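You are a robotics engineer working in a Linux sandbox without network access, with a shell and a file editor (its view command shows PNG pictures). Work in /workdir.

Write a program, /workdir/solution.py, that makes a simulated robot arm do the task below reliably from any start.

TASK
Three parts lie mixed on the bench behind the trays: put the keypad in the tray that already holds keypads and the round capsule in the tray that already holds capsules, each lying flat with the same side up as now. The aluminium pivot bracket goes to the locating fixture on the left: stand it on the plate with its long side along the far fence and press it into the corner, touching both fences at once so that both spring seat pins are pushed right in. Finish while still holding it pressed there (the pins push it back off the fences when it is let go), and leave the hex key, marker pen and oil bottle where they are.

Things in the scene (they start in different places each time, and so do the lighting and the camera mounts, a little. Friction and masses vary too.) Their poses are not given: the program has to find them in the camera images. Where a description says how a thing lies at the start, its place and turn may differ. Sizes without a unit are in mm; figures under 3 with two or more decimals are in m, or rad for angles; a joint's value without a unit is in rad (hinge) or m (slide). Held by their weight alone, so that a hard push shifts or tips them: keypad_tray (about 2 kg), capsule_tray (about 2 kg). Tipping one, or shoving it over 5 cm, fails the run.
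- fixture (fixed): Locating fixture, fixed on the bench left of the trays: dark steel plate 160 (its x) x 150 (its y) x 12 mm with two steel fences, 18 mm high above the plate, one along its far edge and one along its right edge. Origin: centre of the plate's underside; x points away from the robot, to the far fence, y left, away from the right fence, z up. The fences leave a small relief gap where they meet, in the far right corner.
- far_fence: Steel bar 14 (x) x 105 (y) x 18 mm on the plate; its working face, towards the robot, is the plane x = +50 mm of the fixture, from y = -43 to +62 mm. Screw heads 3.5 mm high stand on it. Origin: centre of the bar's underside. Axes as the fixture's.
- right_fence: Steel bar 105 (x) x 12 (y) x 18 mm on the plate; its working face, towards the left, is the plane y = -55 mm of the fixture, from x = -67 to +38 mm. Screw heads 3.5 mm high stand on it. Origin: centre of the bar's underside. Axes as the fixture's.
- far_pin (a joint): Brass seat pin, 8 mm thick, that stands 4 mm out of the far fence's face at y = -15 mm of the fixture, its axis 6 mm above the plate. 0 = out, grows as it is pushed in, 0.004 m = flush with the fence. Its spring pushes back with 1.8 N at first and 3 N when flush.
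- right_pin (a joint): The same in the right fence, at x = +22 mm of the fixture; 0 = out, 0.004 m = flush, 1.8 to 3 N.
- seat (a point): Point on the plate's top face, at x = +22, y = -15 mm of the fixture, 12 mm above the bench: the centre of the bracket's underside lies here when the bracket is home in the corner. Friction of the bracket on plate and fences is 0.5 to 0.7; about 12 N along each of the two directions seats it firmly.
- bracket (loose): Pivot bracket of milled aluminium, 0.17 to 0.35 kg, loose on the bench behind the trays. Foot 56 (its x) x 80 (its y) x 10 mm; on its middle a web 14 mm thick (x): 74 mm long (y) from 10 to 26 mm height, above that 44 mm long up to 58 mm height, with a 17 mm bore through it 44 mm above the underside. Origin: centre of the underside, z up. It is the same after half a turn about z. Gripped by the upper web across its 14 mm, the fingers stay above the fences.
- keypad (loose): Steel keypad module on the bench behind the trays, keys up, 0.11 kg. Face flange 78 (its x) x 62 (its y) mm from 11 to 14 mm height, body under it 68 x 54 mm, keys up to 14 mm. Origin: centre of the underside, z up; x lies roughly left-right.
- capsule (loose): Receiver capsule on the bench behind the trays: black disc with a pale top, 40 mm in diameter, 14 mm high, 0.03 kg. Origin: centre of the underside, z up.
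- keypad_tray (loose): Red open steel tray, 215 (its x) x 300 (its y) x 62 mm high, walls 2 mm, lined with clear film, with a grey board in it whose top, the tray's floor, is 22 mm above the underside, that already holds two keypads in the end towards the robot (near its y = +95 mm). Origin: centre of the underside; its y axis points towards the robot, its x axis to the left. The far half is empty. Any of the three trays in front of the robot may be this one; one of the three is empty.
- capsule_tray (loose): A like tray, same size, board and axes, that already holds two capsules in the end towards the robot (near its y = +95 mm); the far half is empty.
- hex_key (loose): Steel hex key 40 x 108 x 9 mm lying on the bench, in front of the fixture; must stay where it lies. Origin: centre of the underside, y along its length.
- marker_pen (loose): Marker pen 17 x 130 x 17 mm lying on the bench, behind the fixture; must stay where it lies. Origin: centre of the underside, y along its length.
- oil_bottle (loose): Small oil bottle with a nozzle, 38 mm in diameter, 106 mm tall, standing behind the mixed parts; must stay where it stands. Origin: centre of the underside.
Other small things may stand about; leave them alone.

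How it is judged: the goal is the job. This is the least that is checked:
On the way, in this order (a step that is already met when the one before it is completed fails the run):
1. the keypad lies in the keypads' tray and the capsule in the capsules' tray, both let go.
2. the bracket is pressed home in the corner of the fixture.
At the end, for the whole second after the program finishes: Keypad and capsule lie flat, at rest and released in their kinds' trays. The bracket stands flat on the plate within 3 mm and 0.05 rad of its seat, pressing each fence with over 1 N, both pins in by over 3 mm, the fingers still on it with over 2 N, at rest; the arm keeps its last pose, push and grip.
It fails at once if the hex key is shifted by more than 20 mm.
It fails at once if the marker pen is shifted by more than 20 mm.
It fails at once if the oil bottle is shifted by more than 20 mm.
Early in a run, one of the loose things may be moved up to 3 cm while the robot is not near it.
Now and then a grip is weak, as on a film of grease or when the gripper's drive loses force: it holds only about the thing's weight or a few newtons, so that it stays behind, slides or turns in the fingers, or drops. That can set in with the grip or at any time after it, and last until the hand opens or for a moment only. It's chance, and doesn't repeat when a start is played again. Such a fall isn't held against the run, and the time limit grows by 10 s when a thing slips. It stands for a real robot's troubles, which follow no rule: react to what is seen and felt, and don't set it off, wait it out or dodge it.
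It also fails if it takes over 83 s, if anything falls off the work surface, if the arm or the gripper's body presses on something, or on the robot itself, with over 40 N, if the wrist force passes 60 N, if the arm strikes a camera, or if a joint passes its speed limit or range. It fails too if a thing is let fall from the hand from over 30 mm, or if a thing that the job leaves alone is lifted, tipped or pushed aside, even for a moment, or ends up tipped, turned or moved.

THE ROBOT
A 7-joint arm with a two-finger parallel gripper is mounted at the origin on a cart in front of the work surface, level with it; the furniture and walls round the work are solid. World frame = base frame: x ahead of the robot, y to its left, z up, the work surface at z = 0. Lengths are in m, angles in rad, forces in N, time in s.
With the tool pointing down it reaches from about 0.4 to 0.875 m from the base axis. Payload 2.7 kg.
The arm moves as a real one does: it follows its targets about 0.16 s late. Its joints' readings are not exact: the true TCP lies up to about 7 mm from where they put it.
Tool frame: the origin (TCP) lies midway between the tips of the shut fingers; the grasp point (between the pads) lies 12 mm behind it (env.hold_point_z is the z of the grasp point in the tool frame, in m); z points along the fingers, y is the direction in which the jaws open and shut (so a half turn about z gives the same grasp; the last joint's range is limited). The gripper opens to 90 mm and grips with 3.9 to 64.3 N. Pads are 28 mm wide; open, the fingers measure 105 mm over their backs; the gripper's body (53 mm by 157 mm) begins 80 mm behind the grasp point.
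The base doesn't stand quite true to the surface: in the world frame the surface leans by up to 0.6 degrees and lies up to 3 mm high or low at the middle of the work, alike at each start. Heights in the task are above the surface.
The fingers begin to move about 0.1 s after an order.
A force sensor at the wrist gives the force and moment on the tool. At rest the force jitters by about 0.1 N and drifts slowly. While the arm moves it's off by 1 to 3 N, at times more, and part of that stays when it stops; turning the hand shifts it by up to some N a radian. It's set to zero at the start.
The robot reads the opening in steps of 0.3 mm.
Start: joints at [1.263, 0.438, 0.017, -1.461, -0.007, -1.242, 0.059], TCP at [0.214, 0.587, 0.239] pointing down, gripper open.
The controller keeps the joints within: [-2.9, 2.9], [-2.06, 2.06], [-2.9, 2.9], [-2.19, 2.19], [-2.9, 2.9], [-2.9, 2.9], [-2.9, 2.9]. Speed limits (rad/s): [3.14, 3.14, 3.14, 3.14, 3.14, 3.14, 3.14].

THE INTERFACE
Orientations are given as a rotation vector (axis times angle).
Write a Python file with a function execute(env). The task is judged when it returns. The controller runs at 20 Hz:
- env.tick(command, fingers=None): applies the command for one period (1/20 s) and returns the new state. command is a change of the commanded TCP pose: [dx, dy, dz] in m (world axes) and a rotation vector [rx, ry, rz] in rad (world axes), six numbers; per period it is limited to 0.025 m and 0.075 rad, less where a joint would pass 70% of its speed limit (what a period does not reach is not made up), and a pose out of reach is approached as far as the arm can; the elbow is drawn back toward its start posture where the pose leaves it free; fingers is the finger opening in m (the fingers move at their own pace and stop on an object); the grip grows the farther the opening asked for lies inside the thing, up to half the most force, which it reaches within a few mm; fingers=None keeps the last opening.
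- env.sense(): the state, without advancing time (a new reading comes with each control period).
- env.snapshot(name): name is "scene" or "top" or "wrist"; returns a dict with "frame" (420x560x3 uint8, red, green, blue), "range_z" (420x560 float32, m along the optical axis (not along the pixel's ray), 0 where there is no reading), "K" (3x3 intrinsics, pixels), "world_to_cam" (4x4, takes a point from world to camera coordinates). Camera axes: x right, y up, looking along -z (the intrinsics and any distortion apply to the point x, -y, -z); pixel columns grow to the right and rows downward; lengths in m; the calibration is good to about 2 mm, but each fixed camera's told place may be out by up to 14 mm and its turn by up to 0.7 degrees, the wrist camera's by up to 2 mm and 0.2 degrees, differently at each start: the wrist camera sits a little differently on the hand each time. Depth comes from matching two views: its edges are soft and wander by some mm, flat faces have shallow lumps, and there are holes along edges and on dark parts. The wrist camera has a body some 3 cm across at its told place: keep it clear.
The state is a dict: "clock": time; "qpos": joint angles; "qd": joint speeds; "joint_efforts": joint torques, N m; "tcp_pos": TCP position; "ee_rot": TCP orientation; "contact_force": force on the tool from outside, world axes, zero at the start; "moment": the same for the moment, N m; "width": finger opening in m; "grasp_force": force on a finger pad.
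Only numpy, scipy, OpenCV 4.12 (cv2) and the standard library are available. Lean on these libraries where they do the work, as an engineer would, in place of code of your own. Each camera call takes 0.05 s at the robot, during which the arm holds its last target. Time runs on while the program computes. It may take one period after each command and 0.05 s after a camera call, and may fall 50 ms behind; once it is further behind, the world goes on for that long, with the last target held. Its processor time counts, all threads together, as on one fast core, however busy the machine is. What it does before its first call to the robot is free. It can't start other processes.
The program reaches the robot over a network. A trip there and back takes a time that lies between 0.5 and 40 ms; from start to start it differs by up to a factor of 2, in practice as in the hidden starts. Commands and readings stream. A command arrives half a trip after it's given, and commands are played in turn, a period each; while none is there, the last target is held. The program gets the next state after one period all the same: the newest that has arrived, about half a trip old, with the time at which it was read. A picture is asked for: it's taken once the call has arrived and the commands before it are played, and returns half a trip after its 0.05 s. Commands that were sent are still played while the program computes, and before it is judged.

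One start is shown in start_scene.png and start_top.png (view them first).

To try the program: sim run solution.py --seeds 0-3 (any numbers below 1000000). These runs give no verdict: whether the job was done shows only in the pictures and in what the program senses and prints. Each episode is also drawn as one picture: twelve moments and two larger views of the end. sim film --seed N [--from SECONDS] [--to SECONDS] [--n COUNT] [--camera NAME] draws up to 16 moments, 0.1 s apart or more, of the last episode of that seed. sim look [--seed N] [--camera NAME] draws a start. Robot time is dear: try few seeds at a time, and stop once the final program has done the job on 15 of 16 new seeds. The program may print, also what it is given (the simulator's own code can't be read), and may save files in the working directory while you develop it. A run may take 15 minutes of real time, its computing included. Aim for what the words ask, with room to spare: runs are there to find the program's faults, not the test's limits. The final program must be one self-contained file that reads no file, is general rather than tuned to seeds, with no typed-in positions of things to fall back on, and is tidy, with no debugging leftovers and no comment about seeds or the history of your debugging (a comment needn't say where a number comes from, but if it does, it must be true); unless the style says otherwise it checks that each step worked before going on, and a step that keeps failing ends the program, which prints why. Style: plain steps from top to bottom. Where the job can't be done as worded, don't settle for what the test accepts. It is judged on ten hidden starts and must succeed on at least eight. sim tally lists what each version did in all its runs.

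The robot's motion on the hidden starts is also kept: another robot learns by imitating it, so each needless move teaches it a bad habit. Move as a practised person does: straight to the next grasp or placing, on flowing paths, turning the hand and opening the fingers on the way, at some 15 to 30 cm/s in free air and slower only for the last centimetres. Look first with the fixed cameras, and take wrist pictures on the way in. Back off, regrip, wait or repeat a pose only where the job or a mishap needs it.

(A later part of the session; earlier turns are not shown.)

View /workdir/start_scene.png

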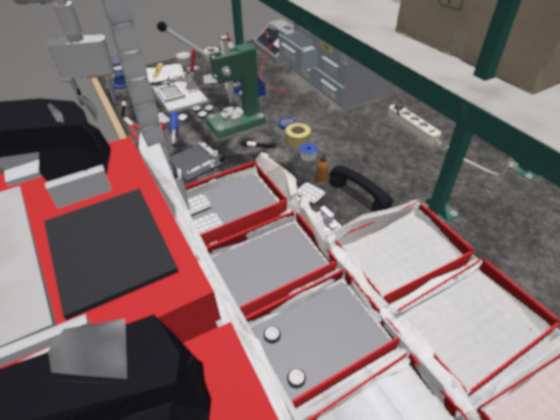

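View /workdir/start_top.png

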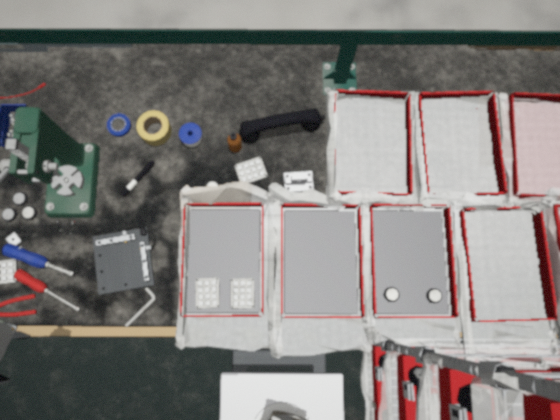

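```bash
cd /workdir && cat -n solution.py | sed -n 1,520p
```

```bash
cd /workdir && cat -n solution.py | sed -n 520,1000p
```

```text
     1	"""Sort a keypad and a capsule into their trays, then press a bracket into a fixture.
     2	
     3	The top camera tells the trays apart and gives a first idea of where things are.
     4	Wrist pictures taken on the way in give the poses that the hand works to, and the
     5	wrist force guides every set-down and the final press.  Units: m, rad, N, s.
     6	"""
     7	from collections import deque
     8	from dataclasses import dataclass, replace
     9	from functools import cached_property, lru_cache
    10	
    11	import cv2
    12	import numpy as np
    13	from scipy import fft
    14	from scipy.ndimage import map_coordinates
    15	from scipy.optimize import least_squares
    16	from scipy.spatial.transform import Rotation
    17	
    18	cv2.setNumThreads(1)
    19	
    20	
    21	class Failure(Exception):
    22	    """The job cannot go on."""
    23	
    24	
    25	class Mishap(Exception):
    26	    """A step went wrong, but the hand may be opened and the step tried again."""
    27	
    28	
    29	# ---------------------------------------------------------------- geometry
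    30	
    31	def turn(angle):
    32	    c, s = np.cos(angle), np.sin(angle)
    33	    return np.array([[c, -s], [s, c]])
    34	
    35	
    36	def nearest_angle(angle, reference, period=np.pi):
    37	    """The angle, give or take whole periods, that lies nearest to the reference."""
    38	    return reference + (angle - reference + period / 2) % period - period / 2
    39	
    40	
    41	def distance(a, b):
    42	    return float(np.hypot(a[0] - b[0], a[1] - b[1]))
    43	
    44	
    45	@dataclass(frozen=True)
    46	class Pose:
    47	    """Where a thing stands; z is the height of its underside."""
    48	    xy: np.ndarray
    49	    yaw: float = 0.0
    50	    z: float = 0.0
    51	
    52	    def to_world(self, local):
    53	        return self.xy + np.asarray(local) @ turn(self.yaw).T
    54	
    55	    def to_local(self, world):
    56	        return (np.asarray(world) - self.xy) @ turn(self.yaw)
    57	
    58	
    59	@dataclass(frozen=True)
    60	class Shape:
    61	    """An upright box, or a disc, centred on its pose."""
    62	    size: tuple
    63	    height: float
    64	    disc: bool = False
    65	
    66	    def outside(self, local):
    67	        """Signed distance of points from the outline, positive outside."""
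    68	        if self.disc:
    69	            return np.linalg.norm(local, axis=-1) - self.size[0] / 2
    70	        d = np.abs(local) - np.array(self.size) / 2
    71	        return np.linalg.norm(np.maximum(d, 0), axis=-1) + np.minimum(d.max(axis=-1), 0)
    72	
    73	    def rim(self, pose):
    74	        """World points along the top edge."""
    75	        if self.disc:
    76	            a = np.linspace(0, 2 * np.pi, 32)
    77	            unit = np.c_[np.cos(a), np.sin(a)]
    78	        else:
    79	            t, one = np.linspace(-1, 1, 40), np.ones(40)
    80	            unit = np.r_[np.c_[t, one], np.c_[t, -one], np.c_[one, t], np.c_[-one, t]]
    81	        xy = pose.to_world(unit * self.size / 2)
    82	        return np.c_[xy, np.full(len(xy), pose.z + self.height)]
    83	
    84	
    85	# Each part's x is the direction in which the jaws normally close on it.
    86	PARTS = {"keypad": Shape((0.062, 0.078), 0.014),
    87	         "capsule": Shape((0.040, 0.040), 0.014, disc=True),
    88	         "bracket": Shape((0.056, 0.080), 0.010)}
    89	WEB = Shape((0.014, 0.044), 0.058)
    90	BOTTLE = (Shape((0.038, 0.038), 0.075, disc=True), Shape((0.018, 0.018), 0.106, disc=True))    # body, nozzle
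    91	PLATE = Shape((0.160, 0.150), 0.012)
    92	FENCE_TOP = 0.030
    93	FENCES = (((0.057, 0.0095), (0.014, 0.105), FENCE_TOP),      # centre, size, top
    94	          ((-0.0145, -0.061), (0.105, 0.012), FENCE_TOP))
    95	SEAT = np.array([0.022, -0.015])
    96	TRAY = Shape((0.300, 0.215), 0.062)                          # x points away from the robot
    97	TRAY_FLOOR = 0.022
    98	BENCH_SKIN = 0.0028                                          # the bench looks this much higher than things stand
    99	TRAY_SPOT = (0.055, 0.0)                                     # where a part is laid, in the empty half
   100	
   101	
   102	def skin(level):
   103	    """How much higher the surface at this level looks than things stand on it."""
   104	    return BENCH_SKIN if level < PLATE.height * 0.6 else 0.0
   105	
   106	
   107	# ---------------------------------------------------------------- pictures
   108	
   109	class Grid:
   110	    """A rectangle of the bench cut into square cells; the row index runs along x."""
   111	
   112	    def __init__(self, centre, half_size, cell):
   113	        self.cell = cell
   114	        self.shape = tuple(np.broadcast_to(2 * np.round(np.divide(half_size, cell)) + 1, 2).astype(int))
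   115	        self.corner = centre - (np.array(self.shape) - 1) / 2 * cell
   116	
   117	    def xy(self, index=None):
   118	        if index is None:
   119	            index = np.moveaxis(np.indices(self.shape), 0, -1)
   120	        return self.corner + np.asarray(index) * self.cell
   121	
   122	
   123	class Picture:
   124	    """A snapshot, with each pixel's height above the bench."""
   125	
   126	    def __init__(self, shot, bench=None):
   127	        self.colour = shot["frame"]
   128	        self.depth = cv2.medianBlur(shot["range_z"], 3)
   129	        self.world_to_cam = shot["world_to_cam"]
   130	        self.projection = shot["K"] @ np.diag([1.0, -1.0, -1.0]) @ self.world_to_cam[:3]
   131	        self.rays = np.linalg.inv(self.projection[:, :3])
   132	        self.eye = -self.rays @ self.projection[:, 3]
   133	        self.bench = self.fit_bench() if bench is None else bench
   134	        up = np.array([-self.bench[0], -self.bench[1], 1.0])
   135	        du, dv, d0 = (up @ self.rays).astype(np.float32)
   136	        v, u = (np.arange(n, dtype=np.float32) for n in self.depth.shape)
   137	        self.height = self.depth * (du * u + (dv * v + d0)[:, None])
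   138	        self.height += np.float32(up @ self.eye - self.bench[2])
   139	        self.height[self.depth == 0] = np.nan
   140	
   141	    def points(self, stride, mask=True):
   142	        """World points of every stride-th pixel within the mask, and those pixels' indices."""
   143	        v, u = (stride * i for i in np.nonzero(((self.depth > 0) & mask)[::stride, ::stride]))
   144	        rays = np.c_[u, v, np.ones(len(u))] @ self.rays.T
   145	        return self.eye + rays * self.depth[v, u, None], (v, u)
   146	
   147	    def fit_bench(self):
   148	        """The plane z = a x + b y + c that things stand on, from the dark points near z = 0."""
   149	        points, pixels = self.points(6)
   150	        low = np.abs(points[:, 2]) < 0.04
   151	        if low.sum() < 200:
   152	            raise Failure("the camera does not see the bench")
   153	        shade = self.colour[pixels][:, 1]
   154	        points = points[low & (shade <= np.median(shade[low]))]
   155	        terms = np.c_[points[:, :2], np.ones(len(points))]
   156	        plane = np.array([0, 0, np.percentile(points[:, 2], 30)])
   157	        for band in (0.012, 0.009, 0.007, 0.005, 0.004, 0.004):
   158	            near = np.abs(terms @ plane - points[:, 2]) < band
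   159	            plane = np.linalg.lstsq(terms[near], points[near, 2], rcond=None)[0]
   160	        return plane - [0, 0, BENCH_SKIN]
   161	
   162	    def bench_z(self, xy):
   163	        return float(self.bench @ [xy[0], xy[1], 1.0])
   164	
   165	    def plan(self, image, grid, level, fill=np.nan):
   166	        """The image as seen from straight above, true to scale at the given height."""
   167	        cells = np.array([[0, grid.cell, grid.corner[0]], [grid.cell, 0, grid.corner[1]], [0, 0, 1]])
   168	        lift = np.array([[1, 0, 0], [0, 1, 0], self.bench + [0, 0, level], [0, 0, 1]])
   169	        return cv2.warpPerspective(image, self.projection @ lift @ cells, grid.shape[::-1],
   170	                                   flags=cv2.INTER_LINEAR | cv2.WARP_INVERSE_MAP, borderValue=fill)
   171	
   172	    def surface_level(self, centre, reach, nominal):
   173	        """Measured height of the surface expected at the nominal one (0: the bench), or None."""
   174	        heights = self.plan(self.height, Grid(centre, reach, 0.004), nominal) - skin(nominal)
   175	        level = nominal
   176	        for band in (0.007, 0.005, 0.004):
   177	            near = heights[np.abs(heights - level) < band]
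   178	            if near.size < 40:
   179	                return None
   180	            level = float(np.median(near))
   181	        return level
   182	
   183	    def solid_points(self, hand_height):
   184	        """Points on things that stand up from the bench, leaving out the hand and all
   185	        that is pale: the trays' soft film, and the parts, whose shapes are known."""
   186	        pale = cv2.inRange(self.hsv, (0, 0, 100), (180, 60, 255)) & (self.height > 0.009)
   187	        hand = (self.height > hand_height).view(np.uint8)
   188	        skip = cv2.dilate(pale, np.ones((7, 7), np.uint8)) | cv2.dilate(hand, np.ones((11, 11), np.uint8))
   189	        return self.points(3, (skip == 0) & (self.height > 0.009))[0]
   190	
   191	    @cached_property
   192	    def hsv(self):
   193	        return cv2.cvtColor(self.colour, cv2.COLOR_RGB2HSV)
   194	
   195	    @cached_property
   196	    def tray_clues(self):
   197	        """Clues, as match() takes them, for a red rim with a raised floor inside it."""
   198	        red = np.clip((np.float32(self.colour[..., 0]) - self.colour[..., 1] - 10) / 15, 0, 1)
   199	        floor = np.float32(np.abs(self.height - TRAY_FLOOR) < 0.007)
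   200	        low = np.float32(self.height < TRAY_FLOOR - 0.01)
   201	        return [(TRAY, (-0.003, 0.003), TRAY.height, cv2.dilate(red, np.ones((3, 3), np.uint8))),
   202	                (TRAY, (-1.0, -0.018), TRAY_FLOOR, 0.5 * floor - 3 * red - 2 * low)]
   203	
   204	
   205	# ---------------------------------------------------------------- finding things
   206	
   207	ANY_YAW = tuple(np.radians(np.arange(-90, 90, 10)))
   208	
   209	
   210	@lru_cache(maxsize=64)
   211	def stencils(shape, yaws, cell, band, reach):
   212	    """For each yaw, weights that average over the cells within a band of distances from the outline."""
   213	    cells = Grid(np.zeros(2), reach, cell).xy()
   214	    outside = np.array([shape.outside(cells @ turn(yaw)) for yaw in yaws])
   215	    within = (outside > band[0]) & (outside < band[1])
   216	    return np.float32(within / within.sum(axis=(1, 2), keepdims=True))
   217	
   218	
   219	def match(picture, centre, reach, cell, yaws, clues):
   220	    """Slide and turn a model over the bench.  Each clue is a shape, a band of distances
   221	    from its outline, the height it lies at, and an image of the evidence for it; the first
   222	    clue's shape is the largest.  Returns the grid of places, and the best score and yaw at each."""
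   223	    places = Grid(centre, reach, cell)
   224	    rim = int(np.ceil((np.hypot(*clues[0][0].size) / 2 + 0.012) / cell))
   225	    grid = Grid(centre, (np.array(places.shape) // 2 + rim) * cell, cell)
   226	    size = [fft.next_fast_len(n, real=True) for n in grid.shape]
   227	    spectrum = sum(fft.rfft2(picture.plan(evidence, grid, level, fill=0), size)
   228	                   * fft.rfft2(stencils(shape, tuple(yaws), cell, band, rim * cell), size).conj()
   229	                   for shape, band, level, evidence in clues)
   230	    scores = fft.irfft2(spectrum, size)[:, :places.shape[0], :places.shape[1]]
   231	    return places, scores.max(axis=0), np.array(yaws)[scores.argmax(axis=0)]
   232	
   233	
   234	def best_pose(places, scores, yaws):
   235	    index = np.unravel_index(np.argmax(scores), scores.shape)
   236	    return float(scores[index]), Pose(places.xy(index), float(yaws[index]))
   237	
   238	
   239	def top_face_clues(picture, shape, base, slack, weight=1.0):
   240	    """Clues for a top face with lower ground round it.  A perfect match scores the weight;
   241	    what is hidden counts for nothing, what contradicts the model counts against it."""
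   242	    level, step = base + shape.height, shape.height - skin(base)
   243	    rise = picture.height - np.float32(level)
   244	    top = np.float32((rise > -0.4 * step) & (rise < 0.006))
   245	    low = np.float32(rise < -0.6 * step)
   246	    return [(shape, (-1.0, -slack), level, cv2.addWeighted(top, 0.5 * weight, low, -2 * weight, 0)),
   247	            (shape, (slack, slack + 0.008), level, cv2.addWeighted(low, 0.5 * weight, top, -2 * weight, 0))]
   248	
   249	
   250	def fit_outline(picture, shape, pose, base):
   251	    """Fit the outline to the steps in depth round the shape's top face."""
   252	    grid = Grid(pose.xy, np.hypot(*shape.size) / 2 + 0.012, 0.001)
   253	    heights = np.nan_to_num(picture.plan(picture.height, grid, base + shape.height) - base, nan=1.0)
   254	    raised = (heights > 0.55 * shape.height + 0.45 * skin(base)).view(np.uint8)
   255	    edge = raised > cv2.erode(raised, cv2.getStructuringElement(cv2.MORPH_CROSS, (3, 3)))
   256	    edge &= cv2.dilate(heights, np.ones((7, 7), np.uint8)) < shape.height + 0.006
   257	    points = grid.xy(np.argwhere(edge))
   258	
   259	    def moved(change):
   260	        return Pose(pose.xy + change[:2], pose.yaw + change[2], picture.bench_z(pose.xy) + base)
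   261	
   262	    def errors(change, near):
   263	        return np.r_[shape.outside(moved(change).to_local(near)), change * [0.2, 0.2, 0.005]]
   264	
   265	    change = np.zeros(3)
   266	    for band in (0.008, 0.004):
   267	        near = points[np.abs(shape.outside(moved(change).to_local(points))) < band]
   268	        change = least_squares(errors, change, args=(near,), loss="soft_l1", f_scale=0.001,
   269	                               x_scale=[0.005, 0.005, 0.1], ftol=1e-3, gtol=None, max_nfev=10).x
   270	    return moved(change)
   271	
   272	
   273	def find_part(picture, name, centre, reach, least, support=0.0):
   274	    """Pose of a part that lies flat on a surface at the support height, or None
   275	    if nothing scores at least the given share of a perfect match."""
   276	    shape = PARTS[name]
   277	    base = picture.surface_level(centre, np.add(reach, 0.04), support)
   278	    if base is None:
   279	        return None
   280	    if name == "bracket":
   281	        clues = (top_face_clues(picture, shape, base, 0.004, 0.5)
   282	                 + top_face_clues(picture, WEB, base, 0.003, 0.5))
   283	    else:
   284	        clues = top_face_clues(picture, shape, base, 0.003 if shape.disc else 0.004)
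   285	    if name == "keypad":        # the bracket's foot is much like a keypad, but has the web on it
   286	        web = np.float32(np.abs(picture.height - (base + WEB.height - 0.008)) < 0.014)
   287	        clues.append((WEB, (-1.0, 0.0), base + WEB.height, -0.6 * web))
   288	    score, pose = best_pose(*match(picture, centre, reach, 0.003, (0.0,) if shape.disc else ANY_YAW, clues))
   289	    log('   find', name, 'support', support, 'score %.2f' % score, pose.xy.round(3))  #DBG
   290	    if score < least:
   291	        return None
   292	    local_base = picture.surface_level(pose.xy, 0.07, support)
   293	    pose = fit_outline(picture, shape, pose, base if local_base is None else local_base)
   294	    log('     ->', pose.xy.round(4), round(pose.yaw, 3), round(pose.z, 4))  #DBG
   295	    return pose
   296	
   297	
   298	def pale_side_up(picture, shape, pose):
   299	    """Whether a keypad or capsule shows its pale top rather than its black underside."""
   300	    level = pose.z - picture.bench_z(pose.xy) + shape.height
   301	    grid = Grid(pose.xy, 0.01, 0.001)
   302	    in_view = np.abs(picture.plan(picture.height, grid, level) - level) < 0.005
   303	    shade = picture.plan(picture.colour, grid, level, fill=0)[in_view]
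   304	    return len(shade) < 50 or np.median(shade) > 60
   305	
   306	
   307	def find_bottle(picture, centre, reach):
   308	    """Pose of the oil bottle, from the highest points over its amber body, or None."""
   309	    amber = (cv2.inRange(picture.hsv, (8, 120, 45), (19, 255, 255)) > 0) & (picture.height > 0.04)
   310	    body = picture.points(1, amber)[0]
   311	    body = body[np.linalg.norm(body[:, :2] - centre, axis=1) < reach]
   312	    if len(body) < 20:
   313	        return None
   314	    above = picture.points(1, (picture.height > 0.04) & (picture.height < 0.115))[0]
   315	    above = above[np.linalg.norm(above[:, :2] - np.median(body[:, :2], axis=0), axis=1) < 0.03]
   316	    xy = np.median(above[np.argsort(above[:, 2])[-8:], :2], axis=0) if len(above) else None
   317	    return None if xy is None else Pose(xy, 0.0, picture.bench_z(xy))
   318	
   319	
   320	def find_fixture(picture, centre, reach, yaws):
   321	    """Pose of the fixture from the outline of its plate, or None."""
   322	    base = picture.surface_level(centre, np.add(reach, 0.1), 0.0)
   323	    if base is None:
   324	        return None
   325	    clues = top_face_clues(picture, PLATE, base, 0.005)
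   326	    score, pose = best_pose(*match(picture, centre, reach, 0.004, yaws, clues))
   327	    log('   fixture score %.2f' % score)  #DBG
   328	    return fit_outline(picture, PLATE, pose, base) if score > 0.4 else None
   329	
   330	
   331	def true_up_fixture(picture, pose):
   332	    """Correct the fixture's yaw by the long edges of plate and fences in the colour
   333	    picture, whose edges are much straighter than those in depth."""
   334	    base = pose.z - picture.bench_z(pose.xy)
   335	    grey = np.log(np.float32(cv2.cvtColor(picture.colour, cv2.COLOR_RGB2GRAY)) + 20)
   336	    grey[picture.height > base + FENCE_TOP + 0.012] = np.nan
   337	    grid = Grid(pose.xy, 0.125, 0.001)
   338	    across = np.arange(-0.005, 0.005, 0.0002)
   339	    slopes = []
   340	    for centre, size, top in (((0, 0), PLATE.size, PLATE.height), *FENCES):
   341	        plan = picture.plan(grey, grid, base + top)
   342	        for normal in np.array([[1, 0], [0, 1], [-1, 0], [0, -1]]):
   343	            tangent = np.array([-normal[1], normal[0]])
   344	            half_length = np.abs(tangent) @ size / 2 - 0.004
   345	            along = np.arange(-half_length, half_length, 0.002)
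   346	            line = centre + normal * size / 2 + along[:, None] * tangent
   347	            cells = (pose.to_world(line[:, None] + across[:, None] * normal) - grid.corner) / grid.cell
   348	            profiles = map_coordinates(plan, np.moveaxis(cells, -1, 0), order=1)
   349	            contrast = np.abs(profiles[:, 6:] - profiles[:, :-6])
   350	            clear = contrast.max(axis=1) > 0.12
   351	            along, offset = along[clear], across[contrast[clear].argmax(axis=1)]
   352	            run, drift = along - along[:, None], offset - offset[:, None]
   353	            slopes.append(-drift[run > 0.04] / run[run > 0.04])
   354	    slopes = np.concatenate(slopes)
   355	    if len(slopes) < 300:
   356	        return pose
   357	    error = np.quantile(slopes, 0.5, method="nearest")
   358	    for band in (0.03, 0.02, 0.015):
   359	        near = slopes[np.abs(slopes - error) < band]
   360	        error = near.mean() if near.size else error
   361	    log('     ->', pose.xy.round(4), round(pose.yaw, 4), round(pose.yaw + error, 4), round(pose.z, 4), len(slopes))  #DBG
   362	    return replace(pose, yaw=pose.yaw + float(error))
   363	
   364	
   365	def find_trays(picture):
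   366	    """The three trays in front of the robot, from left to right."""
   367	    ahead, reach = np.array([0.45, 0.0]), (0.12, 0.5)
   368	    places, scores, yaws = match(picture, ahead, reach, 0.006,
   369	                                 tuple(np.radians(np.arange(-9, 10, 2.25))), picture.tray_clues)
   370	    trays = []
   371	    for _ in range(3):
   372	        score, pose = best_pose(places, scores, yaws)
   373	        if score < 0.3:
   374	            raise Failure("the top camera does not show three trays")
   375	        trays.append(replace(pose, z=picture.bench_z(pose.xy)))
   376	        scores[np.abs(places.xy()[..., 1] - pose.xy[1]) < 0.9 * TRAY.size[1]] = -1
   377	    return sorted(trays, key=lambda tray: -tray.xy[1])
   378	
   379	
   380	def refind_tray(picture, tray):
   381	    """The tray's pose by this picture, or its last known pose if too little of it is in view."""
   382	    places, scores, yaws = match(picture, tray.xy, 0.048, 0.004, (tray.yaw,), picture.tray_clues)
   383	    score, pose = best_pose(places, scores - np.linalg.norm(places.xy() - tray.xy, axis=-1), yaws)
   384	    log('   tray score %.2f' % score, pose.xy.round(3), ((pose.xy - tray.xy) * 1e3).round())  #DBG
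   385	    return replace(pose, z=picture.bench_z(pose.xy)) if score > 0.3 else tray
   386	
   387	
   388	def tell_trays_apart(picture, trays):
   389	    """Indices of the tray that holds keypads and of the one that holds capsules."""
   390	    covered, discs = [], []
   391	    for tray in trays:
   392	        base = picture.surface_level(tray.to_world(TRAY_SPOT), 0.06, TRAY_FLOOR) or TRAY_FLOOR
   393	        near_end, top = tray.to_world([-0.095, 0]), base + PARTS["keypad"].height
   394	        rise = picture.plan(picture.height, Grid(near_end, (0.04, 0.085), 0.003), top) - top
   395	        covered.append(np.mean(np.abs(rise) < 0.006))
   396	        clues = top_face_clues(picture, PARTS["capsule"], base, 0.005)
   397	        discs.append(match(picture, near_end, (0.035, 0.08), 0.003, (0.0,), clues)[1].max())
   398	    keypads = int(np.argmax(covered))
   399	    capsules = max((i for i in range(3) if i != keypads), key=discs.__getitem__)
   400	    if covered[keypads] < 0.35 or discs[capsules] < 0.3:
   401	        raise Failure("cannot tell which trays hold the keypads and the capsules")
   402	    return {"keypad": keypads, "capsule": capsules}
   403	
   404	
   405	def bracket_in_hand(picture, world_to_tool):
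   406	    """How the held bracket sits, from the end of its foot that faces the wrist camera: its offset
   407	    along the tool's x, how far its underside hangs below the TCP, and its tilt.  None if not seen."""
   408	    points = picture.points(1, picture.depth < 0.24)[0]
   409	    x, y, z = (points @ world_to_tool[:3, :3].T + world_to_tool[:3, 3]).T
   410	    beside_web = (np.abs(y) > 0.011) & (np.abs(y) < 0.025) & (x > 0.016) & (x < 0.065) & (z > -0.02)
   411	    x, z = x[beside_web], z[beside_web]
   412	    foot = inner = x < 0.036
   413	    if inner.sum() < 100:
   414	        return None
   415	    for _ in range(4):
   416	        slope, level = np.polyfit(x[foot] - 0.026, z[foot], 1)
   417	        miss = np.abs(z - slope * (x - 0.026) - level)
   418	        foot = inner & (miss <= np.percentile(miss[inner], 70))
   419	    end = np.percentile(x[miss <= max(0.0025, miss[foot].max())], 98)
   420	    return np.array([end - PARTS["bracket"].size[1] / 2, level + PARTS["bracket"].height, np.arctan(slope)])
   421	
   422	
   423	# ---------------------------------------------------------------- choosing a grasp
   424	
   425	TIP_HEIGHT = {"keypad": 0.0025, "capsule": 0.0025, "bracket": 0.023}     # fingertips above the underside
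   426	HAND_BODY = Shape((0.053, 0.157), 0.088)                               # height: from the fingertips up to it
   427	PAD_WIDTH, FINGER_THICKNESS, WIDEST = 0.028, 0.009, 0.090
   428	CAMERA_LEFT = np.pi / 2             # hand yaw with the jaws closing fore and aft, the wrist camera on the left
   429	WRIST_RANGE = 2.6                   # most that the hand may be turned from the arm's own bearing
   430	
   431	
   432	@dataclass(frozen=True)
   433	class Grasp:
   434	    """A pose of the TCP (yaw: the tool's x, square to the jaws), the part's width there,
   435	    the opening to come down with, and the room left round the hand."""
   436	    pose: Pose
   437	    width: float
   438	    opening: float
   439	    room: float
   440	
   441	
   442	def plan_grasp(name, part, hand_yaw, obstacles, turn_cost):
   443	    """The grasp that best leaves room for fingers and hand.  Turning the hand (per radian),
   444	    gripping off centre or the long way, and a narrow opening each cost as much as some lost room."""
   445	    shape = PARTS[name]
   446	    across = nearest_angle(part.yaw + np.pi / 2, CAMERA_LEFT)
   447	    if name == "capsule":
   448	        ways = [(hand_yaw + change, 0.0, shape.size[0], 0.0) for change in np.radians(np.arange(-90, 91, 15))]
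   449	    elif name == "bracket":
   450	        ways = [(across - flip, 0.0, WEB.size[0], 0.0) for flip in (0, np.pi)]
   451	    else:
   452	        ways = [(across, shift, shape.size[0], abs(shift) / 8) for shift in (0.0, -0.014, 0.014)]
   453	        ways += [(across + quarter, 0.0, shape.size[1], 0.002) for quarter in (-np.pi / 2, np.pi / 2)]
   454	    tip_z = part.z + TIP_HEIGHT[name]
   455	    near = obstacles[np.linalg.norm(obstacles[:, :2] - part.xy, axis=1) < 0.12]
   456	    near = near[(shape.outside(part.to_local(near[:, :2])) > 0.005) | (near[:, 2] > part.z + WEB.height + 0.005)]
   457	    by_fingers = near[near[:, 2] > tip_z + 0.003, :2]
   458	    by_body = near[near[:, 2] > tip_z + HAND_BODY.height - 0.004, :2]
   459	    options = []
   460	    for yaw, shift, width, cost in ways:
   461	        if abs(yaw - np.arctan2(part.xy[1], part.xy[0])) > WRIST_RANGE:
   462	            continue
   463	        cost += turn_cost * abs(yaw - hand_yaw) + 0.0007 * abs(yaw - CAMERA_LEFT)     # it ends up turned that way
   464	        pose = Pose(Pose(part.xy, yaw).to_world([shift, 0]), yaw, tip_z)
   465	        body_room = HAND_BODY.outside(pose.to_local(by_body)).min(initial=1.0)
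   466	        for play, narrow_cost in ((0.020, 0.0), (0.012, 0.002)):
   467	            opening = min(width + play, WIDEST)
   468	            fingers = Shape((PAD_WIDTH, opening + 2 * FINGER_THICKNESS), 0.0)
   469	            room = min(body_room, fingers.outside(pose.to_local(by_fingers)).min(initial=1.0))
   470	            options.append((min(room, 0.012) - cost - narrow_cost, Grasp(pose, width, opening, room)))
   471	    return max(options, key=lambda option: option[0])[1]
   472	
   473	
   474	# ---------------------------------------------------------------- the arm
   475	
   476	PERIOD = 0.05
   477	SPEED, ACCELERATION, BRAKING = 0.27, 0.9, 0.7
   478	FIRM_GRIP = 10.0
   479	SIDE_STIFFNESS = 1000.0                 # N/m, across the arm's reach; along it the arm is far stiffer
   480	TWIST = np.array([0.85, 0.0, 0.63])     # rad about the reach and the upright for each m that it gives sideways
   481	
   482	
   483	def stopping_speed(gap, braking=BRAKING):
   484	    """The highest speed from which the gap is enough to stop in."""
   485	    half_step = braking * PERIOD / 2
   486	    return min(np.sqrt(2 * braking * gap + half_step ** 2) - half_step, gap / PERIOD)
   487	
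   488	
   489	def capped(vector, length):
   490	    return vector * min(1.0, length / max(np.linalg.norm(vector), 1e-9))
   491	
   492	
   493	class Arm:
   494	    """Steers the downward-pointing hand.  A move that ends early keeps its
   495	    speed, so that the next one rounds the corner."""
   496	
   497	    def __init__(self, env):
   498	        self.env = env
   499	        self.state = env.sense()
   500	        self.target = np.array(self.state["tcp_pos"], float)
   501	        self.yaw = self.measured_yaw
   502	        self.tilt = np.zeros(2)
   503	        self.velocity, self.spin = np.zeros(3), 0.0
   504	        self.opening = None
   505	        self.held_width = None
   506	        self.forces = deque([self.state["contact_force"]] * 8, maxlen=8)
   507	
   508	    @property
   509	    def tcp(self):
   510	        return self.state["tcp_pos"]
   511	
   512	    @property
   513	    def tool_to_world(self):
   514	        frame = np.eye(4)
   515	        frame[:3, :3], frame[:3, 3] = Rotation.from_rotvec(self.state["ee_rot"]).as_matrix(), self.tcp
   516	        return frame
   517	
   518	    @property
   519	    def measured_yaw(self):
   520	        return float(np.arctan2(self.tool_to_world[1, 0], self.tool_to_world[0, 0]))
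```

```text
   520	        return float(np.arctan2(self.tool_to_world[1, 0], self.tool_to_world[0, 0]))
   521	
   522	    @property
   523	    def grip_is_firm(self):
   524	        return self.state["grasp_force"] > FIRM_GRIP
   525	
   526	    def command(self, shift=np.zeros(3), rotation=np.zeros(3)):
   527	        """One control period, watching for collisions and for the loss of a held part."""
   528	        self.state = self.env.tick(np.r_[shift, rotation], self.opening)
   529	        self.target, self.tilt, self.yaw = self.target + shift, self.tilt + rotation[:2], self.yaw + rotation[2]
   530	        self.forces.append(self.state["contact_force"])
   531	        TRACE.append((self.target.copy(), self.yaw, self.state))  #DBG
   532	        if np.linalg.norm(self.forces[-1]) > 40:
   533	            raise Failure("the hand has run into something")
   534	        if self.held_width and self.state["width"] < self.held_width - 0.004 and self.state["grasp_force"] < 1:
   535	            self.held_width = None
   536	            raise Mishap("the part slipped out of the fingers")
   537	
   538	    def steer(self, xy, climb, yaw=None):
   539	        """One period of heading for xy and yaw while rising or sinking at the given speed."""
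   540	        gap = np.asarray(xy) - self.target[:2]
   541	        way = np.linalg.norm(gap)
   542	        wish = capped(np.r_[capped(gap / PERIOD, min(SPEED, stopping_speed(way))), climb], SPEED)
   543	        change = wish - self.velocity
   544	        self.velocity = self.velocity + np.r_[capped(change[:2], ACCELERATION * PERIOD),
   545	                                              capped(change[2:], ACCELERATION * PERIOD)]
   546	        to_turn = 0.0 if yaw is None else yaw - self.yaw
   547	        spread_over_way = 2 * abs(to_turn) * SPEED / max(way, 0.02)
   548	        spin = np.sign(to_turn) * min(1.2, spread_over_way + 0.05, stopping_speed(abs(to_turn), 3.0))
   549	        self.spin += np.clip(spin - self.spin, -4 * PERIOD, 4 * PERIOD)
   550	        self.command(self.velocity * PERIOD, np.array([0, 0, self.spin * PERIOD]))
   551	
   552	    def move(self, xy, z, yaw=None, until=None):
   553	        """Head for a place until the condition is met or the target is there.  Height is
   554	        gained at once, but lost on an even slope."""
   555	        while not (until and until()):
   556	            rise, way = z - self.target[2], distance(xy, self.target)
   557	            if max(abs(rise), way) < 0.0005 and (yaw is None or abs(yaw - self.yaw) < 0.002):
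   558	                return
   559	            climb = min(SPEED, stopping_speed(abs(rise)))
   560	            if rise < 0:
   561	                climb = -min(climb, SPEED * -rise / max(way, 0.03))
   562	            self.steer(xy, climb, yaw)
   563	
   564	    def move_near(self, xy, z, yaw, within):
   565	        self.move(xy, z, yaw, until=lambda: distance(xy, self.target) < within)
   566	
   567	    def rise(self, z):
   568	        """Go straight up until the turn into a level move at z may begin."""
   569	        self.move(self.target[:2], z, until=lambda: self.target[2] > z - 0.04)
   570	
   571	    def line_up(self, xy, z, yaw):
   572	        """Go no lower than z until the hand is nearly over xy and turned to yaw."""
   573	        self.move(xy, z, yaw, until=lambda: distance(xy, self.target) < 0.012 and abs(yaw - self.yaw) < 0.1)
   574	
   575	    def lower(self, xy, z, yaw, creep, overtravel, touch):
   576	        """Come down, ever slower, to z, and creep on by up to the overtravel.  Stops when the upward
   577	        force grows by the touch value, and then returns the force felt just before that."""
   578	        while self.target[2] > z - overtravel + 0.0002:
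   579	            above = self.target[2] - z
   580	            self.steer(xy, -min(creep + 4 * max(above, 0), (above + overtravel) / PERIOD), yaw)
   581	            free = np.median(list(self.forces)[:-2], axis=0)
   582	            if self.forces[-1][2] - free[2] > touch + 25 * abs(self.velocity[2]):
   583	                self.velocity, self.spin = np.zeros(3), 0.0
   584	                self.command(np.array([0, 0, max(self.tcp[2] - 0.0005 - self.target[2], 0)]))
   585	                return free
   586	        self.velocity[2] = 0.0
   587	        return None
   588	
   589	    def press(self, side_force, slide, yaw):
   590	        """One period of sliding while adding to the push across the arm's reach (positive: to the left).
   591	        The arm gives and twists under load, so the hand is steered back upright and to the yaw as well."""
   592	        along_reach = Rotation.from_rotvec([0, 0, np.arctan2(self.tcp[1], self.tcp[0])])
   593	        give = np.clip(2.5 * side_force / SIDE_STIFFNESS, -0.025, 0.025)
   594	        askew = Rotation.from_euler("xz", [np.pi, yaw]) * Rotation.from_rotvec(self.state["ee_rot"]).inv()
   595	        self.command((along_reach.apply([0, give, 0]) + slide) * PERIOD,
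   596	                     (along_reach.apply(TWIST * give) + 1.5 * askew.as_rotvec()) * PERIOD)
   597	
   598	    def relax(self):
   599	        """Take the load off a pressing hand, leaving it where it is."""
   600	        shift, rotation = self.tcp - self.target, np.r_[-self.tilt, self.measured_yaw - self.yaw]
   601	        for _ in range(8):
   602	            self.command(shift / 8, rotation / 8)
   603	
   604	    def halt(self):
   605	        while np.linalg.norm(self.velocity) > 1e-3 or abs(self.spin) > 1e-3:
   606	            self.steer(self.target[:2], 0.0)
   607	
   608	    def grip(self, width):
   609	        """Close on a part of this width, and check that it is held."""
   610	        self.opening = width - 0.010
   611	        self.command(np.array([0, 0, 0.0012]))      # the lagging arm would go on to press the part down
   612	        for _ in range(16):
   613	            before = self.state["width"]
   614	            self.command()
   615	            if self.grip_is_firm and abs(self.state["width"] - before) < 0.0004:
   616	                break
   617	        log('   grip', round(self.state['width'], 4), round(self.state['grasp_force'], 1), self.tcp.round(4), self.forces[-1].round(1))  #DBG
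   618	        if abs(self.state["width"] - width) > 0.004:
   619	            raise Mishap("the fingers did not close on the part as expected")
   620	        if not self.grip_is_firm:
   621	            raise Mishap("the grip is weak")
   622	        self.held_width = self.state["width"]
   623	
   624	    def release(self, opening):
   625	        """Open the fingers and wait until they are off the part."""
   626	        clear = min(self.state["width"] + 0.005, opening - 0.002)
   627	        self.held_width, self.opening = None, opening
   628	        for _ in range(20):
   629	            if self.state["width"] > clear:
   630	                return
   631	            self.command()
   632	        raise Failure("the fingers do not open")
   633	
   634	
   635	# ---------------------------------------------------------------- the job
   636	
   637	TRAVEL_HEIGHT = 0.16        # of the empty hand's fingertips
   638	CARRY_HEIGHT = 0.13         # of a carried part's underside: just over the trays' film
   639	LEAST_SCORE_TOP = {"keypad": 0.45, "capsule": 0.5, "bracket": 0.27}
   640	LEAST_SCORE_WRIST = dict.fromkeys(PARTS, 0.45)
   641	SLIP = np.array([0.002, 0.0015, 0.06])      # change in the bracket's offset, hang or tilt that counts as a slip
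   642	TRIES = 4
   643	
   644	
   645	class Job:
   646	    def __init__(self, env):
   647	        self.env = env
   648	        self.arm = Arm(env)
   649	        self.bench = None           # the bench plane as the wrist camera sees it
   650	        self.camera_to_tool = None
   651	        self.trays, self.home_tray, self.fixture, self.bottle = [], {}, None, None
   652	        self.parts = dict.fromkeys(PARTS)       # last known poses
   653	        self.cleared = []           # y of the places in the strip that parts were taken from
   654	        self.grasp = None
   655	        self.hang = 0.0             # how far the held part's underside is below the TCP
   656	
   657	    # -- looking
   658	
   659	    def wrist_picture(self):
   660	        shot = self.env.snapshot("wrist")
   661	        SHOTS.append((shot, self.arm.state['clock']))  #DBG
   662	        log('  picture', self.arm.tcp.round(3))  #DBG
   663	        picture = Picture(shot, self.bench)
   664	        self.bench = picture.bench
   665	        return picture
   666	
   667	    def bench_z(self, xy):
   668	        return float(self.bench @ [xy[0], xy[1], 1.0])
   669	
   670	    def strip_behind_trays(self):
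   671	        """Centre and half size of the stretch of bench where the mixed parts lie."""
   672	        left, middle = self.trays[:2]
   673	        x = (left.xy[0] + middle.xy[0] + TRAY.size[0]) / 2 + 0.09
   674	        return np.array([x, (left.xy[1] + middle.xy[1]) / 2 + 0.03]), (0.09, 0.22)
   675	
   676	    def look_for_unseen_parts(self, picture, least):
   677	        """Search the strip for parts not yet seen, taking none that would overlap a tray or another part."""
   678	        for name in ("bracket", "keypad", "capsule"):
   679	            if self.parts[name] is None:
   680	                pose = find_part(picture, name, *self.strip_behind_trays(), least[name])
   681	                taken = [(TRAY, tray) for tray in self.trays] + [(PARTS[n], p) for n, p in self.parts.items() if p]
   682	                if pose and all(shape.outside(other.to_local(pose.xy)) > 0.02 for shape, other in taken):
   683	                    self.parts[name] = pose
   684	
   685	    def survey(self):
   686	        """Find the trays, the fixture and whichever parts the top camera can see."""
   687	        camera_to_world = np.linalg.inv(self.env.snapshot("wrist")["world_to_cam"])
   688	        self.camera_to_tool = np.linalg.inv(self.arm.tool_to_world) @ camera_to_world
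   689	        picture = Picture(self.env.snapshot("top"))
   690	        self.trays = find_trays(picture)
   691	        self.home_tray = tell_trays_apart(picture, self.trays)
   692	        self.fixture = find_fixture(picture, self.trays[0].to_world([0.05, 0.27]), 0.13,
   693	                                    tuple(np.radians(np.arange(-36, 37, 6))))
   694	        if self.fixture is None:
   695	            raise Failure("the top camera does not show the fixture")
   696	        self.look_for_unseen_parts(picture, LEAST_SCORE_TOP)
   697	        self.bottle = find_bottle(picture, self.strip_behind_trays()[0], 0.25)
   698	        log('trays', [t.xy.round(3) for t in self.trays], self.home_tray)  #DBG
   699	
   700	    def refind_fixture(self, picture):
   701	        found = find_fixture(picture, self.fixture.xy, 0.04, self.fixture.yaw + np.radians([-4, 0, 4]))
   702	        if found:
   703	            self.fixture = true_up_fixture(picture, found)
   704	
   705	    def set_out(self):
   706	        """Start towards the parts.  The way leads over the fixture: a wrist picture of it
   707	        gives the bench's true height and the top camera's offset."""
   708	        if all(self.parts[name] for name in self.home_tray):
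   709	            aim = self.first_plan(self.nearest(self.home_tray)).pose
   710	        else:
   711	            aim = Pose(self.lookouts()[0], self.arm.yaw)
   712	        self.arm.move(aim.xy, TRAVEL_HEIGHT + 0.03, aim.yaw,
   713	                      until=lambda: self.arm.tcp[1] < self.fixture.xy[1] - 0.03)
   714	        by_top_camera = self.fixture.xy
   715	        self.refind_fixture(self.wrist_picture())
   716	        offset = self.fixture.xy - by_top_camera
   717	
   718	        def corrected(pose):
   719	            return pose and Pose(pose.xy + offset, pose.yaw, self.bench_z(pose.xy))
   720	
   721	        self.trays = [corrected(tray) for tray in self.trays]
   722	        self.parts = {name: corrected(pose) for name, pose in self.parts.items()}
   723	        self.bottle = corrected(self.bottle)
   724	
   725	    def nearest(self, names):
   726	        return min(names, key=lambda name: distance(self.parts[name].xy, self.arm.target))
   727	
   728	    def lookouts(self):
   729	        """Places above the strip to look from: first those beside no known part, then all, farther out."""
   730	        centre, (_, half_length) = self.strip_behind_trays()
   731	        x = max(tray.xy[0] for tray in self.trays) + TRAY.size[0] / 2 + 0.11
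   732	        row = centre[1] + np.linspace(half_length - 0.07, 0.05 - half_length, 5)
   733	        taken = self.cleared + [pose.xy[1] for pose in self.parts.values() if pose and pose.xy[0] > x - 0.11]
   734	        return ([np.array([x, y]) for y in row if all(abs(y - other) > 0.05 for other in taken)]
   735	                + [np.array([x + 0.07, y]) for y in row[::-1]])
   736	
   737	    def sweep_for(self, names):
   738	        """Fly along behind the trays, whose film hides parts from the fixed
   739	        cameras, until one of these parts is seen, and return its name."""
   740	        for lookout in self.lookouts():
   741	            self.arm.move_near(lookout, TRAVEL_HEIGHT + 0.03, None, 0.025)
   742	            self.look_for_unseen_parts(self.wrist_picture(), LEAST_SCORE_WRIST)
   743	            for name in names:
   744	                if self.parts[name]:
   745	                    return name
   746	        raise Failure(f"cannot find the {' or the '.join(names)} lying flat")
   747	
   748	    def look_near(self, picture, name, centre, reach, least):
   749	        """Look for a part on the bench, in a tray or on the fixture, but not among the trays' stock."""
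   750	        near_x = max(centre[0] - reach, min(tray.xy[0] for tray in self.trays) - 0.02)
   751	        far_x = max(centre[0] + reach, near_x + 0.02)
   752	        centre, half_size = np.array([(near_x + far_x) / 2, centre[1]]), ((far_x - near_x) / 2, reach)
   753	        surfaces = [(PLATE.outside(self.fixture.to_local(centre)), PLATE.height),
   754	                    (min(TRAY.outside(tray.to_local(centre)) for tray in self.trays), TRAY_FLOOR)]
   755	        surfaces.append((-min(surfaces)[0], 0.0))
   756	        for away, support in sorted(surfaces):
   757	            pose = away < reach and find_part(picture, name, centre, half_size, least, support)
   758	            if pose:
   759	                if name != "bracket" and not pale_side_up(picture, PARTS[name], pose):
   760	                    raise Failure(f"the {name} lies upside down")
   761	                return pose
   762	        return None
   763	
   764	    def search_round(self, name, centre):
   765	        """Find a part that is not where it was expected, looking from several sides."""
   766	        for offset in ((0, 0), (0.08, 0), (0, -0.09), (-0.07, 0), (0, 0.09)):
   767	            self.arm.move_near(centre + offset, TRAVEL_HEIGHT + 0.01, None, 0.005)
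   768	            self.parts[name] = self.look_near(self.wrist_picture(), name, centre, 0.12, least=0.45)
   769	            if self.parts[name]:
   770	                return
   771	        self.sweep_for([name])
   772	
   773	    # -- picking up
   774	
   775	    def obstacles(self, name, seen_points):
   776	        """What the hand must keep clear of when it grasps this part.  In and just behind
   777	        the trays the pictures show mostly film, so there the known shapes stand in."""
   778	        seen = np.vstack([np.empty((0, 3)), *seen_points])
   779	        behind = seen[:, 0] > max(tray.xy[0] for tray in self.trays) + TRAY.size[0] / 2 + 0.06
   780	        beside = self.trays[0].to_local(seen[:, :2])[:, 1] > TRAY.size[1] / 2 + 0.04
   781	        rims = [TRAY.rim(tray) for tray in self.trays]
   782	        rims += [PARTS[other].rim(pose) for other, pose in self.parts.items() if pose and other != name]
   783	        if name != "bracket" and self.parts["bracket"]:
   784	            rims.append(WEB.rim(self.parts["bracket"]))
   785	        if self.bottle:
   786	            rims += [shape.rim(self.bottle) for shape in BOTTLE]
   787	        return np.vstack([seen[behind | beside], *rims])
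   788	
   789	    def first_plan(self, name):
   790	        return plan_grasp(name, self.parts[name], self.arm.yaw, self.obstacles(name, []), turn_cost=0.001)
   791	
   792	    def update_grasp(self, name, seen_points, close_by):
   793	        """Take a wrist picture and plan the grasp afresh.  Returns whether it showed the part."""
   794	        picture = self.wrist_picture()
   795	        found = self.look_near(picture, name, self.parts[name].xy, 0.045, least=0.35)
   796	        self.parts[name] = found or self.parts[name]
   797	        if close_by:
   798	            for i, tray in enumerate(self.trays):
   799	                if TRAY.outside(tray.to_local(self.parts[name].xy)) < 0.09:
   800	                    self.trays[i] = refind_tray(picture, tray)
   801	        else:
   802	            self.look_for_unseen_parts(picture, LEAST_SCORE_WRIST)
   803	        tcp = np.linalg.inv(self.camera_to_tool @ picture.world_to_cam)[:3, 3]
   804	        points = picture.solid_points(tcp[2] - self.bench_z(tcp) - 0.008)
   805	        seen_points.append(points)
   806	        if self.bottle:
   807	            tip = points[(np.linalg.norm(points[:, :2] - self.bottle.xy, axis=1) < 0.05)
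   808	                         & (np.abs(points[:, 2] - self.bottle.z - BOTTLE[1].height) < 0.008)]
   809	            if len(tip) > 2:
   810	                log('   bottle', self.bottle.xy.round(4), np.median(tip[:, :2], axis=0).round(4), len(tip))  #DBG
   811	                self.bottle = replace(self.bottle, xy=np.median(tip[:, :2], axis=0))
   812	        self.grasp = plan_grasp(name, self.parts[name], self.grasp.pose.yaw,
   813	                                self.obstacles(name, seen_points), turn_cost=0.003)
   814	        self.arm.opening = self.grasp.opening
   815	        log('   grasp', self.grasp.pose.xy.round(4), round(self.grasp.pose.yaw, 2), self.grasp.width, self.grasp.opening, 'room', round(self.grasp.room, 4))  #DBG
   816	        return found is not None
   817	
   818	    def come_over(self, xy, height, yaw):
   819	        """Travel to a place at this height and round the corner into the way down, where the last picture is due."""
   820	        z = self.bench_z(xy) + height
   821	        self.arm.move_near(xy, z, yaw, 0.04)
   822	        self.arm.move(xy, z - 0.045, yaw, until=lambda: self.arm.target[2] < z - 0.02)
   823	
   824	    def pick_up(self, name):
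   825	        arm, seen_points = self.arm, []
   826	        log('pick', name)  #DBG
   827	        self.grasp = self.first_plan(name)
   828	        log('   grasp0', self.grasp.pose.xy.round(4), round(self.grasp.pose.yaw, 2), self.grasp.width, self.grasp.opening, 'room', round(self.grasp.room, 4))  #DBG
   829	        arm.opening = self.grasp.opening
   830	        aim = self.grasp.pose
   831	        if distance(aim.xy, arm.target) > 0.09:
   832	            arm.move_near(aim.xy, self.bench_z(aim.xy) + TRAVEL_HEIGHT, aim.yaw, 0.06)
   833	            self.update_grasp(name, seen_points, close_by=False)
   834	        self.come_over(self.grasp.pose.xy, TRAVEL_HEIGHT, self.grasp.pose.yaw)
   835	        if not self.update_grasp(name, seen_points, close_by=True):
   836	            # The film may overhang the part: look in under it from farther out.
   837	            arm.move_near(self.grasp.pose.xy + [0.09, 0], self.bench_z(aim.xy) + TRAVEL_HEIGHT, None, 0.003)
   838	            if not self.update_grasp(name, seen_points, close_by=True):
   839	                raise Mishap("it is not where it was seen")
   840	        aim = self.grasp.pose
   841	        if self.grasp.room < 0:
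   842	            raise Failure(f"there is no room to grasp the {name}")
   843	        arm.line_up(aim.xy, self.bench_z(aim.xy) + BOTTLE[1].height + 0.01, aim.yaw)
   844	        touched = arm.lower(aim.xy, aim.z, aim.yaw, creep=0.025, overtravel=0.0, touch=5.0)
   845	        if touched is not None and arm.tcp[2] > aim.z + 0.005:
   846	            raise Mishap("a finger came down on something")
   847	        arm.grip(self.grasp.width)
   848	        self.hang = arm.tcp[2] - self.parts[name].z
   849	
   850	    # -- putting down
   851	
   852	    def lift(self):
   853	        self.arm.rise(self.bench_z(self.arm.target) + CARRY_HEIGHT + self.hang)
   854	
   855	    def set_down(self, xy, surface_z, yaw):
   856	        """Lower the held part until it is felt to stand; returns the force felt in free air."""
   857	        z = surface_z + self.hang
   858	        free = self.arm.lower(xy, z + 0.001, yaw, creep=0.01, overtravel=0.045, touch=2.5)
   859	        log('   set down', ((self.arm.tcp[2] - z) * 1e3).round(1), free, self.arm.forces[-1].round(1))  #DBG
   860	        if free is None:
   861	            raise Failure("no surface was felt under the part")
   862	        return free
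   863	
   864	    def lies_in_tray(self, name):
   865	        pose, tray = self.parts[name], self.trays[self.home_tray[name]]
   866	        on_floor = pose.z - self.bench_z(pose.xy) > TRAY_FLOOR / 2
   867	        return on_floor and TRAY.outside(tray.to_local(pose.xy)) < -0.015
   868	
   869	    def put_in_tray(self, name):
   870	        if self.lies_in_tray(name):
   871	            print(f"{name}: has come to lie flat in its tray")
   872	            return
   873	        self.pick_up(name)
   874	        arm, index = self.arm, self.home_tray[name]
   875	        self.lift()
   876	        spot = self.trays[index].to_world(TRAY_SPOT)
   877	        bearing = np.arctan2(spot[1], spot[0])
   878	        yaw = float(np.clip(arm.yaw, bearing - WRIST_RANGE, bearing + WRIST_RANGE))
   879	        self.come_over(spot, CARRY_HEIGHT + self.hang, yaw)
   880	        picture = self.wrist_picture()
   881	        self.trays[index] = refind_tray(picture, self.trays[index])
   882	        spot = self.trays[index].to_world(TRAY_SPOT)
   883	        self.set_down(spot, self.bench_z(spot) + TRAY_FLOOR, yaw)
   884	        arm.release(self.grasp.opening)
   885	        self.parts[name] = self.look_near(self.wrist_picture(), name, spot, 0.03, least=0.4)
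   886	        if not (self.parts[name] and self.lies_in_tray(name)):
   887	            raise Mishap("it does not lie flat in its tray")
   888	        print(f"{name}: lies flat in its tray")
   889	        arm.rise(self.bench_z(spot) + TRAVEL_HEIGHT)
   890	
   891	    # -- seating the bracket
   892	
   893	    def bracket_sit(self, picture):
   894	        sit = bracket_in_hand(picture, self.camera_to_tool @ picture.world_to_cam)
   895	        log('   sit', sit if sit is None else sit.round(4), round(self.hang, 4))  #DBG
   896	        return sit
   897	
   898	    def pressing_axes(self):
   899	        """Rows: the directions towards the far fence, towards the right fence, and down."""
   900	        return np.diag([1.0, -1.0, -1.0]) @ Rotation.from_rotvec([0, 0, -self.fixture.yaw]).as_matrix()
   901	
   902	    def press_home(self, free, seat):
   903	        """Slide the standing bracket to the right fence, along that to the far fence, and press on both.
   904	        In this order the arm never has to draw back against its sticky joints.
   905	        free is the force felt in free air, and seat is where the TCP should end."""
   906	        arm, yaw = self.arm, self.fixture.yaw + CAMERA_LEFT
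   907	        axes = self.pressing_axes()
   908	        seat = np.r_[seat, arm.tcp[2]]
   909	
   910	        def push_until(reached, lacking, advance=0.0, periods=1):
   911	            streak = 0
   912	            for _ in range(70):
   913	                (far, right, down), gap = axes @ (free - arm.forces[-1]), axes @ (seat - arm.tcp)
   914	                log('    push', advance, periods, np.round([far, right, down], 1), (gap * 1e3).round(1), arm.state['moment'].round(2), ((Rotation.from_rotvec(arm.state['ee_rot']) * Rotation.from_euler('xz', [np.pi, yaw]).inv()).as_rotvec() * 1e3).round(1), round(arm.state['grasp_force'], 1), round(arm.state['width'], 4))  #DBG
   915	                if not arm.grip_is_firm:
   916	                    raise Mishap("the grip went weak")
   917	                if gap.min() < -0.005:
   918	                    raise Mishap("it slides in the fingers")
   919	                streak = streak + 1 if reached(far, right) else 0
   920	                if streak == periods:
   921	                    return gap
   922	                forward = advance * np.clip(gap[0] / 0.009, 0.35, 1) - 0.0015 * max(far - 13, 0)
   923	                sink = 0.0005 * (np.clip(down, 2, 10) - down) + 5 * max(gap[2] - 0.0003, 0)
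   924	                arm.press(-lacking(far, right), axes.T @ [forward, 0, sink], yaw)
   925	            raise Mishap("the push does not build up")
   926	
   927	        push_until(lambda far, right: right > 5.5, lambda far, right: 2 * (8 - right))
   928	        # The far fence counts as reached only at a push that its pin and friction could not hold.
   929	        push_until(lambda far, right: right > 4.5 and far > 0.7 * right + 6,
   930	                   lambda far, right: 9 - right, advance=0.016)
   931	        gap = push_until(lambda far, right: min(far, right) > 11.5,
   932	                         lambda far, right: 1.3 * (13.5 - min(far, right)), periods=3)
   933	        if gap[:2].max() > 0.005:
   934	            raise Mishap("it has jammed short of the corner")
   935	
   936	    def seat_bracket(self):
   937	        arm = self.arm
   938	        self.pick_up("bracket")
   939	        as_gripped = self.bracket_sit(self.wrist_picture())
   940	        if as_gripped is None:      # the film hides the foot
   941	            as_gripped = np.array([0.0, self.hang, 0.0])
   942	
   943	        def slipped(sit):
   944	            return sit is None or (np.abs(sit - as_gripped) > SLIP).any()
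   945	
   946	        def tcp_for(place):
   947	            return self.fixture.to_world(place - [0, as_gripped[0]])
   948	
   949	        # The bracket is set down clear of the pins, where a swing of the arm takes it to the right fence first.
   950	        slant = np.arctan2(self.fixture.xy[1], self.fixture.xy[0]) - self.fixture.yaw
   951	        clear_of_pins = SEAT + [-0.006 - 0.008 * np.clip(np.tan(slant), 0.5, 1.5), 0.010]
   952	        if PLATE.outside(self.fixture.to_local(arm.tcp[:2])) < 0:       # gripped anew on the plate
   953	            arm.move(arm.target[:2], arm.target[2] + FENCE_TOP)
   954	            sit = self.bracket_sit(self.wrist_picture())
   955	        else:
   956	            self.lift()
   957	            arm.move_near(tcp_for(clear_of_pins), self.fixture.z + CARRY_HEIGHT + self.hang,
   958	                          self.fixture.yaw + CAMERA_LEFT, 0.05)
   959	            picture = self.wrist_picture()
   960	            self.refind_fixture(picture)
   961	            sit = self.bracket_sit(picture)
   962	        yaw, plate_z = self.fixture.yaw + CAMERA_LEFT, self.fixture.z + PLATE.height
   963	
   964	        if slipped(sit):
   965	            self.hang += 0.03 if sit is None else sit[1] - as_gripped[1] + 0.06 * abs(sit[2] - as_gripped[2])
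   966	            mid_plate = self.fixture.to_world([-0.01, 0.015])
   967	            arm.line_up(mid_plate, plate_z + FENCE_TOP + self.hang, yaw)
   968	            self.set_down(mid_plate, plate_z, yaw)
   969	            raise Mishap("it has shifted in the fingers")
   970	        arm.line_up(tcp_for(clear_of_pins), plate_z + FENCE_TOP + self.hang, yaw)
   971	        free = self.set_down(tcp_for(clear_of_pins), plate_z, yaw)
   972	        try:
   973	            self.press_home(free, tcp_for(SEAT))
   974	            if slipped(self.bracket_sit(self.wrist_picture())):
   975	                raise Mishap("it has shifted in the fingers")
   976	            arm.command()
   977	            far, right, _ = self.pressing_axes() @ (free - arm.forces[-1])
   978	            if min(far, right) < 9 or not arm.grip_is_firm:
   979	                raise Mishap("the push has faded")
   980	        except Mishap:
   981	            arm.relax()
   982	            raise
   983	        print(f"bracket: held home with {far:.0f} N towards the far fence and {right:.0f} N towards the right one")
   984	
   985	    # -- trying again
   986	
   987	    def with_retries(self, name, step):
   988	        """Run a step; after a mishap let go, find the part again and start the step anew."""
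   989	        arm = self.arm
   990	        for tries_left in reversed(range(TRIES)):
   991	            try:
   992	                return step()
   993	            except Mishap as mishap:
   994	                log('MISHAP', name, mishap)  #DBG
   995	                if not tries_left:
   996	                    raise Failure(f"{name}: {mishap}, time after time") from mishap
   997	                print(f"{name}: {mishap}; trying again")
   998	            last_seen = arm.tcp[:2].copy()
   999	            arm.held_width, arm.opening = None, self.grasp.opening
  1000	            arm.halt()
```

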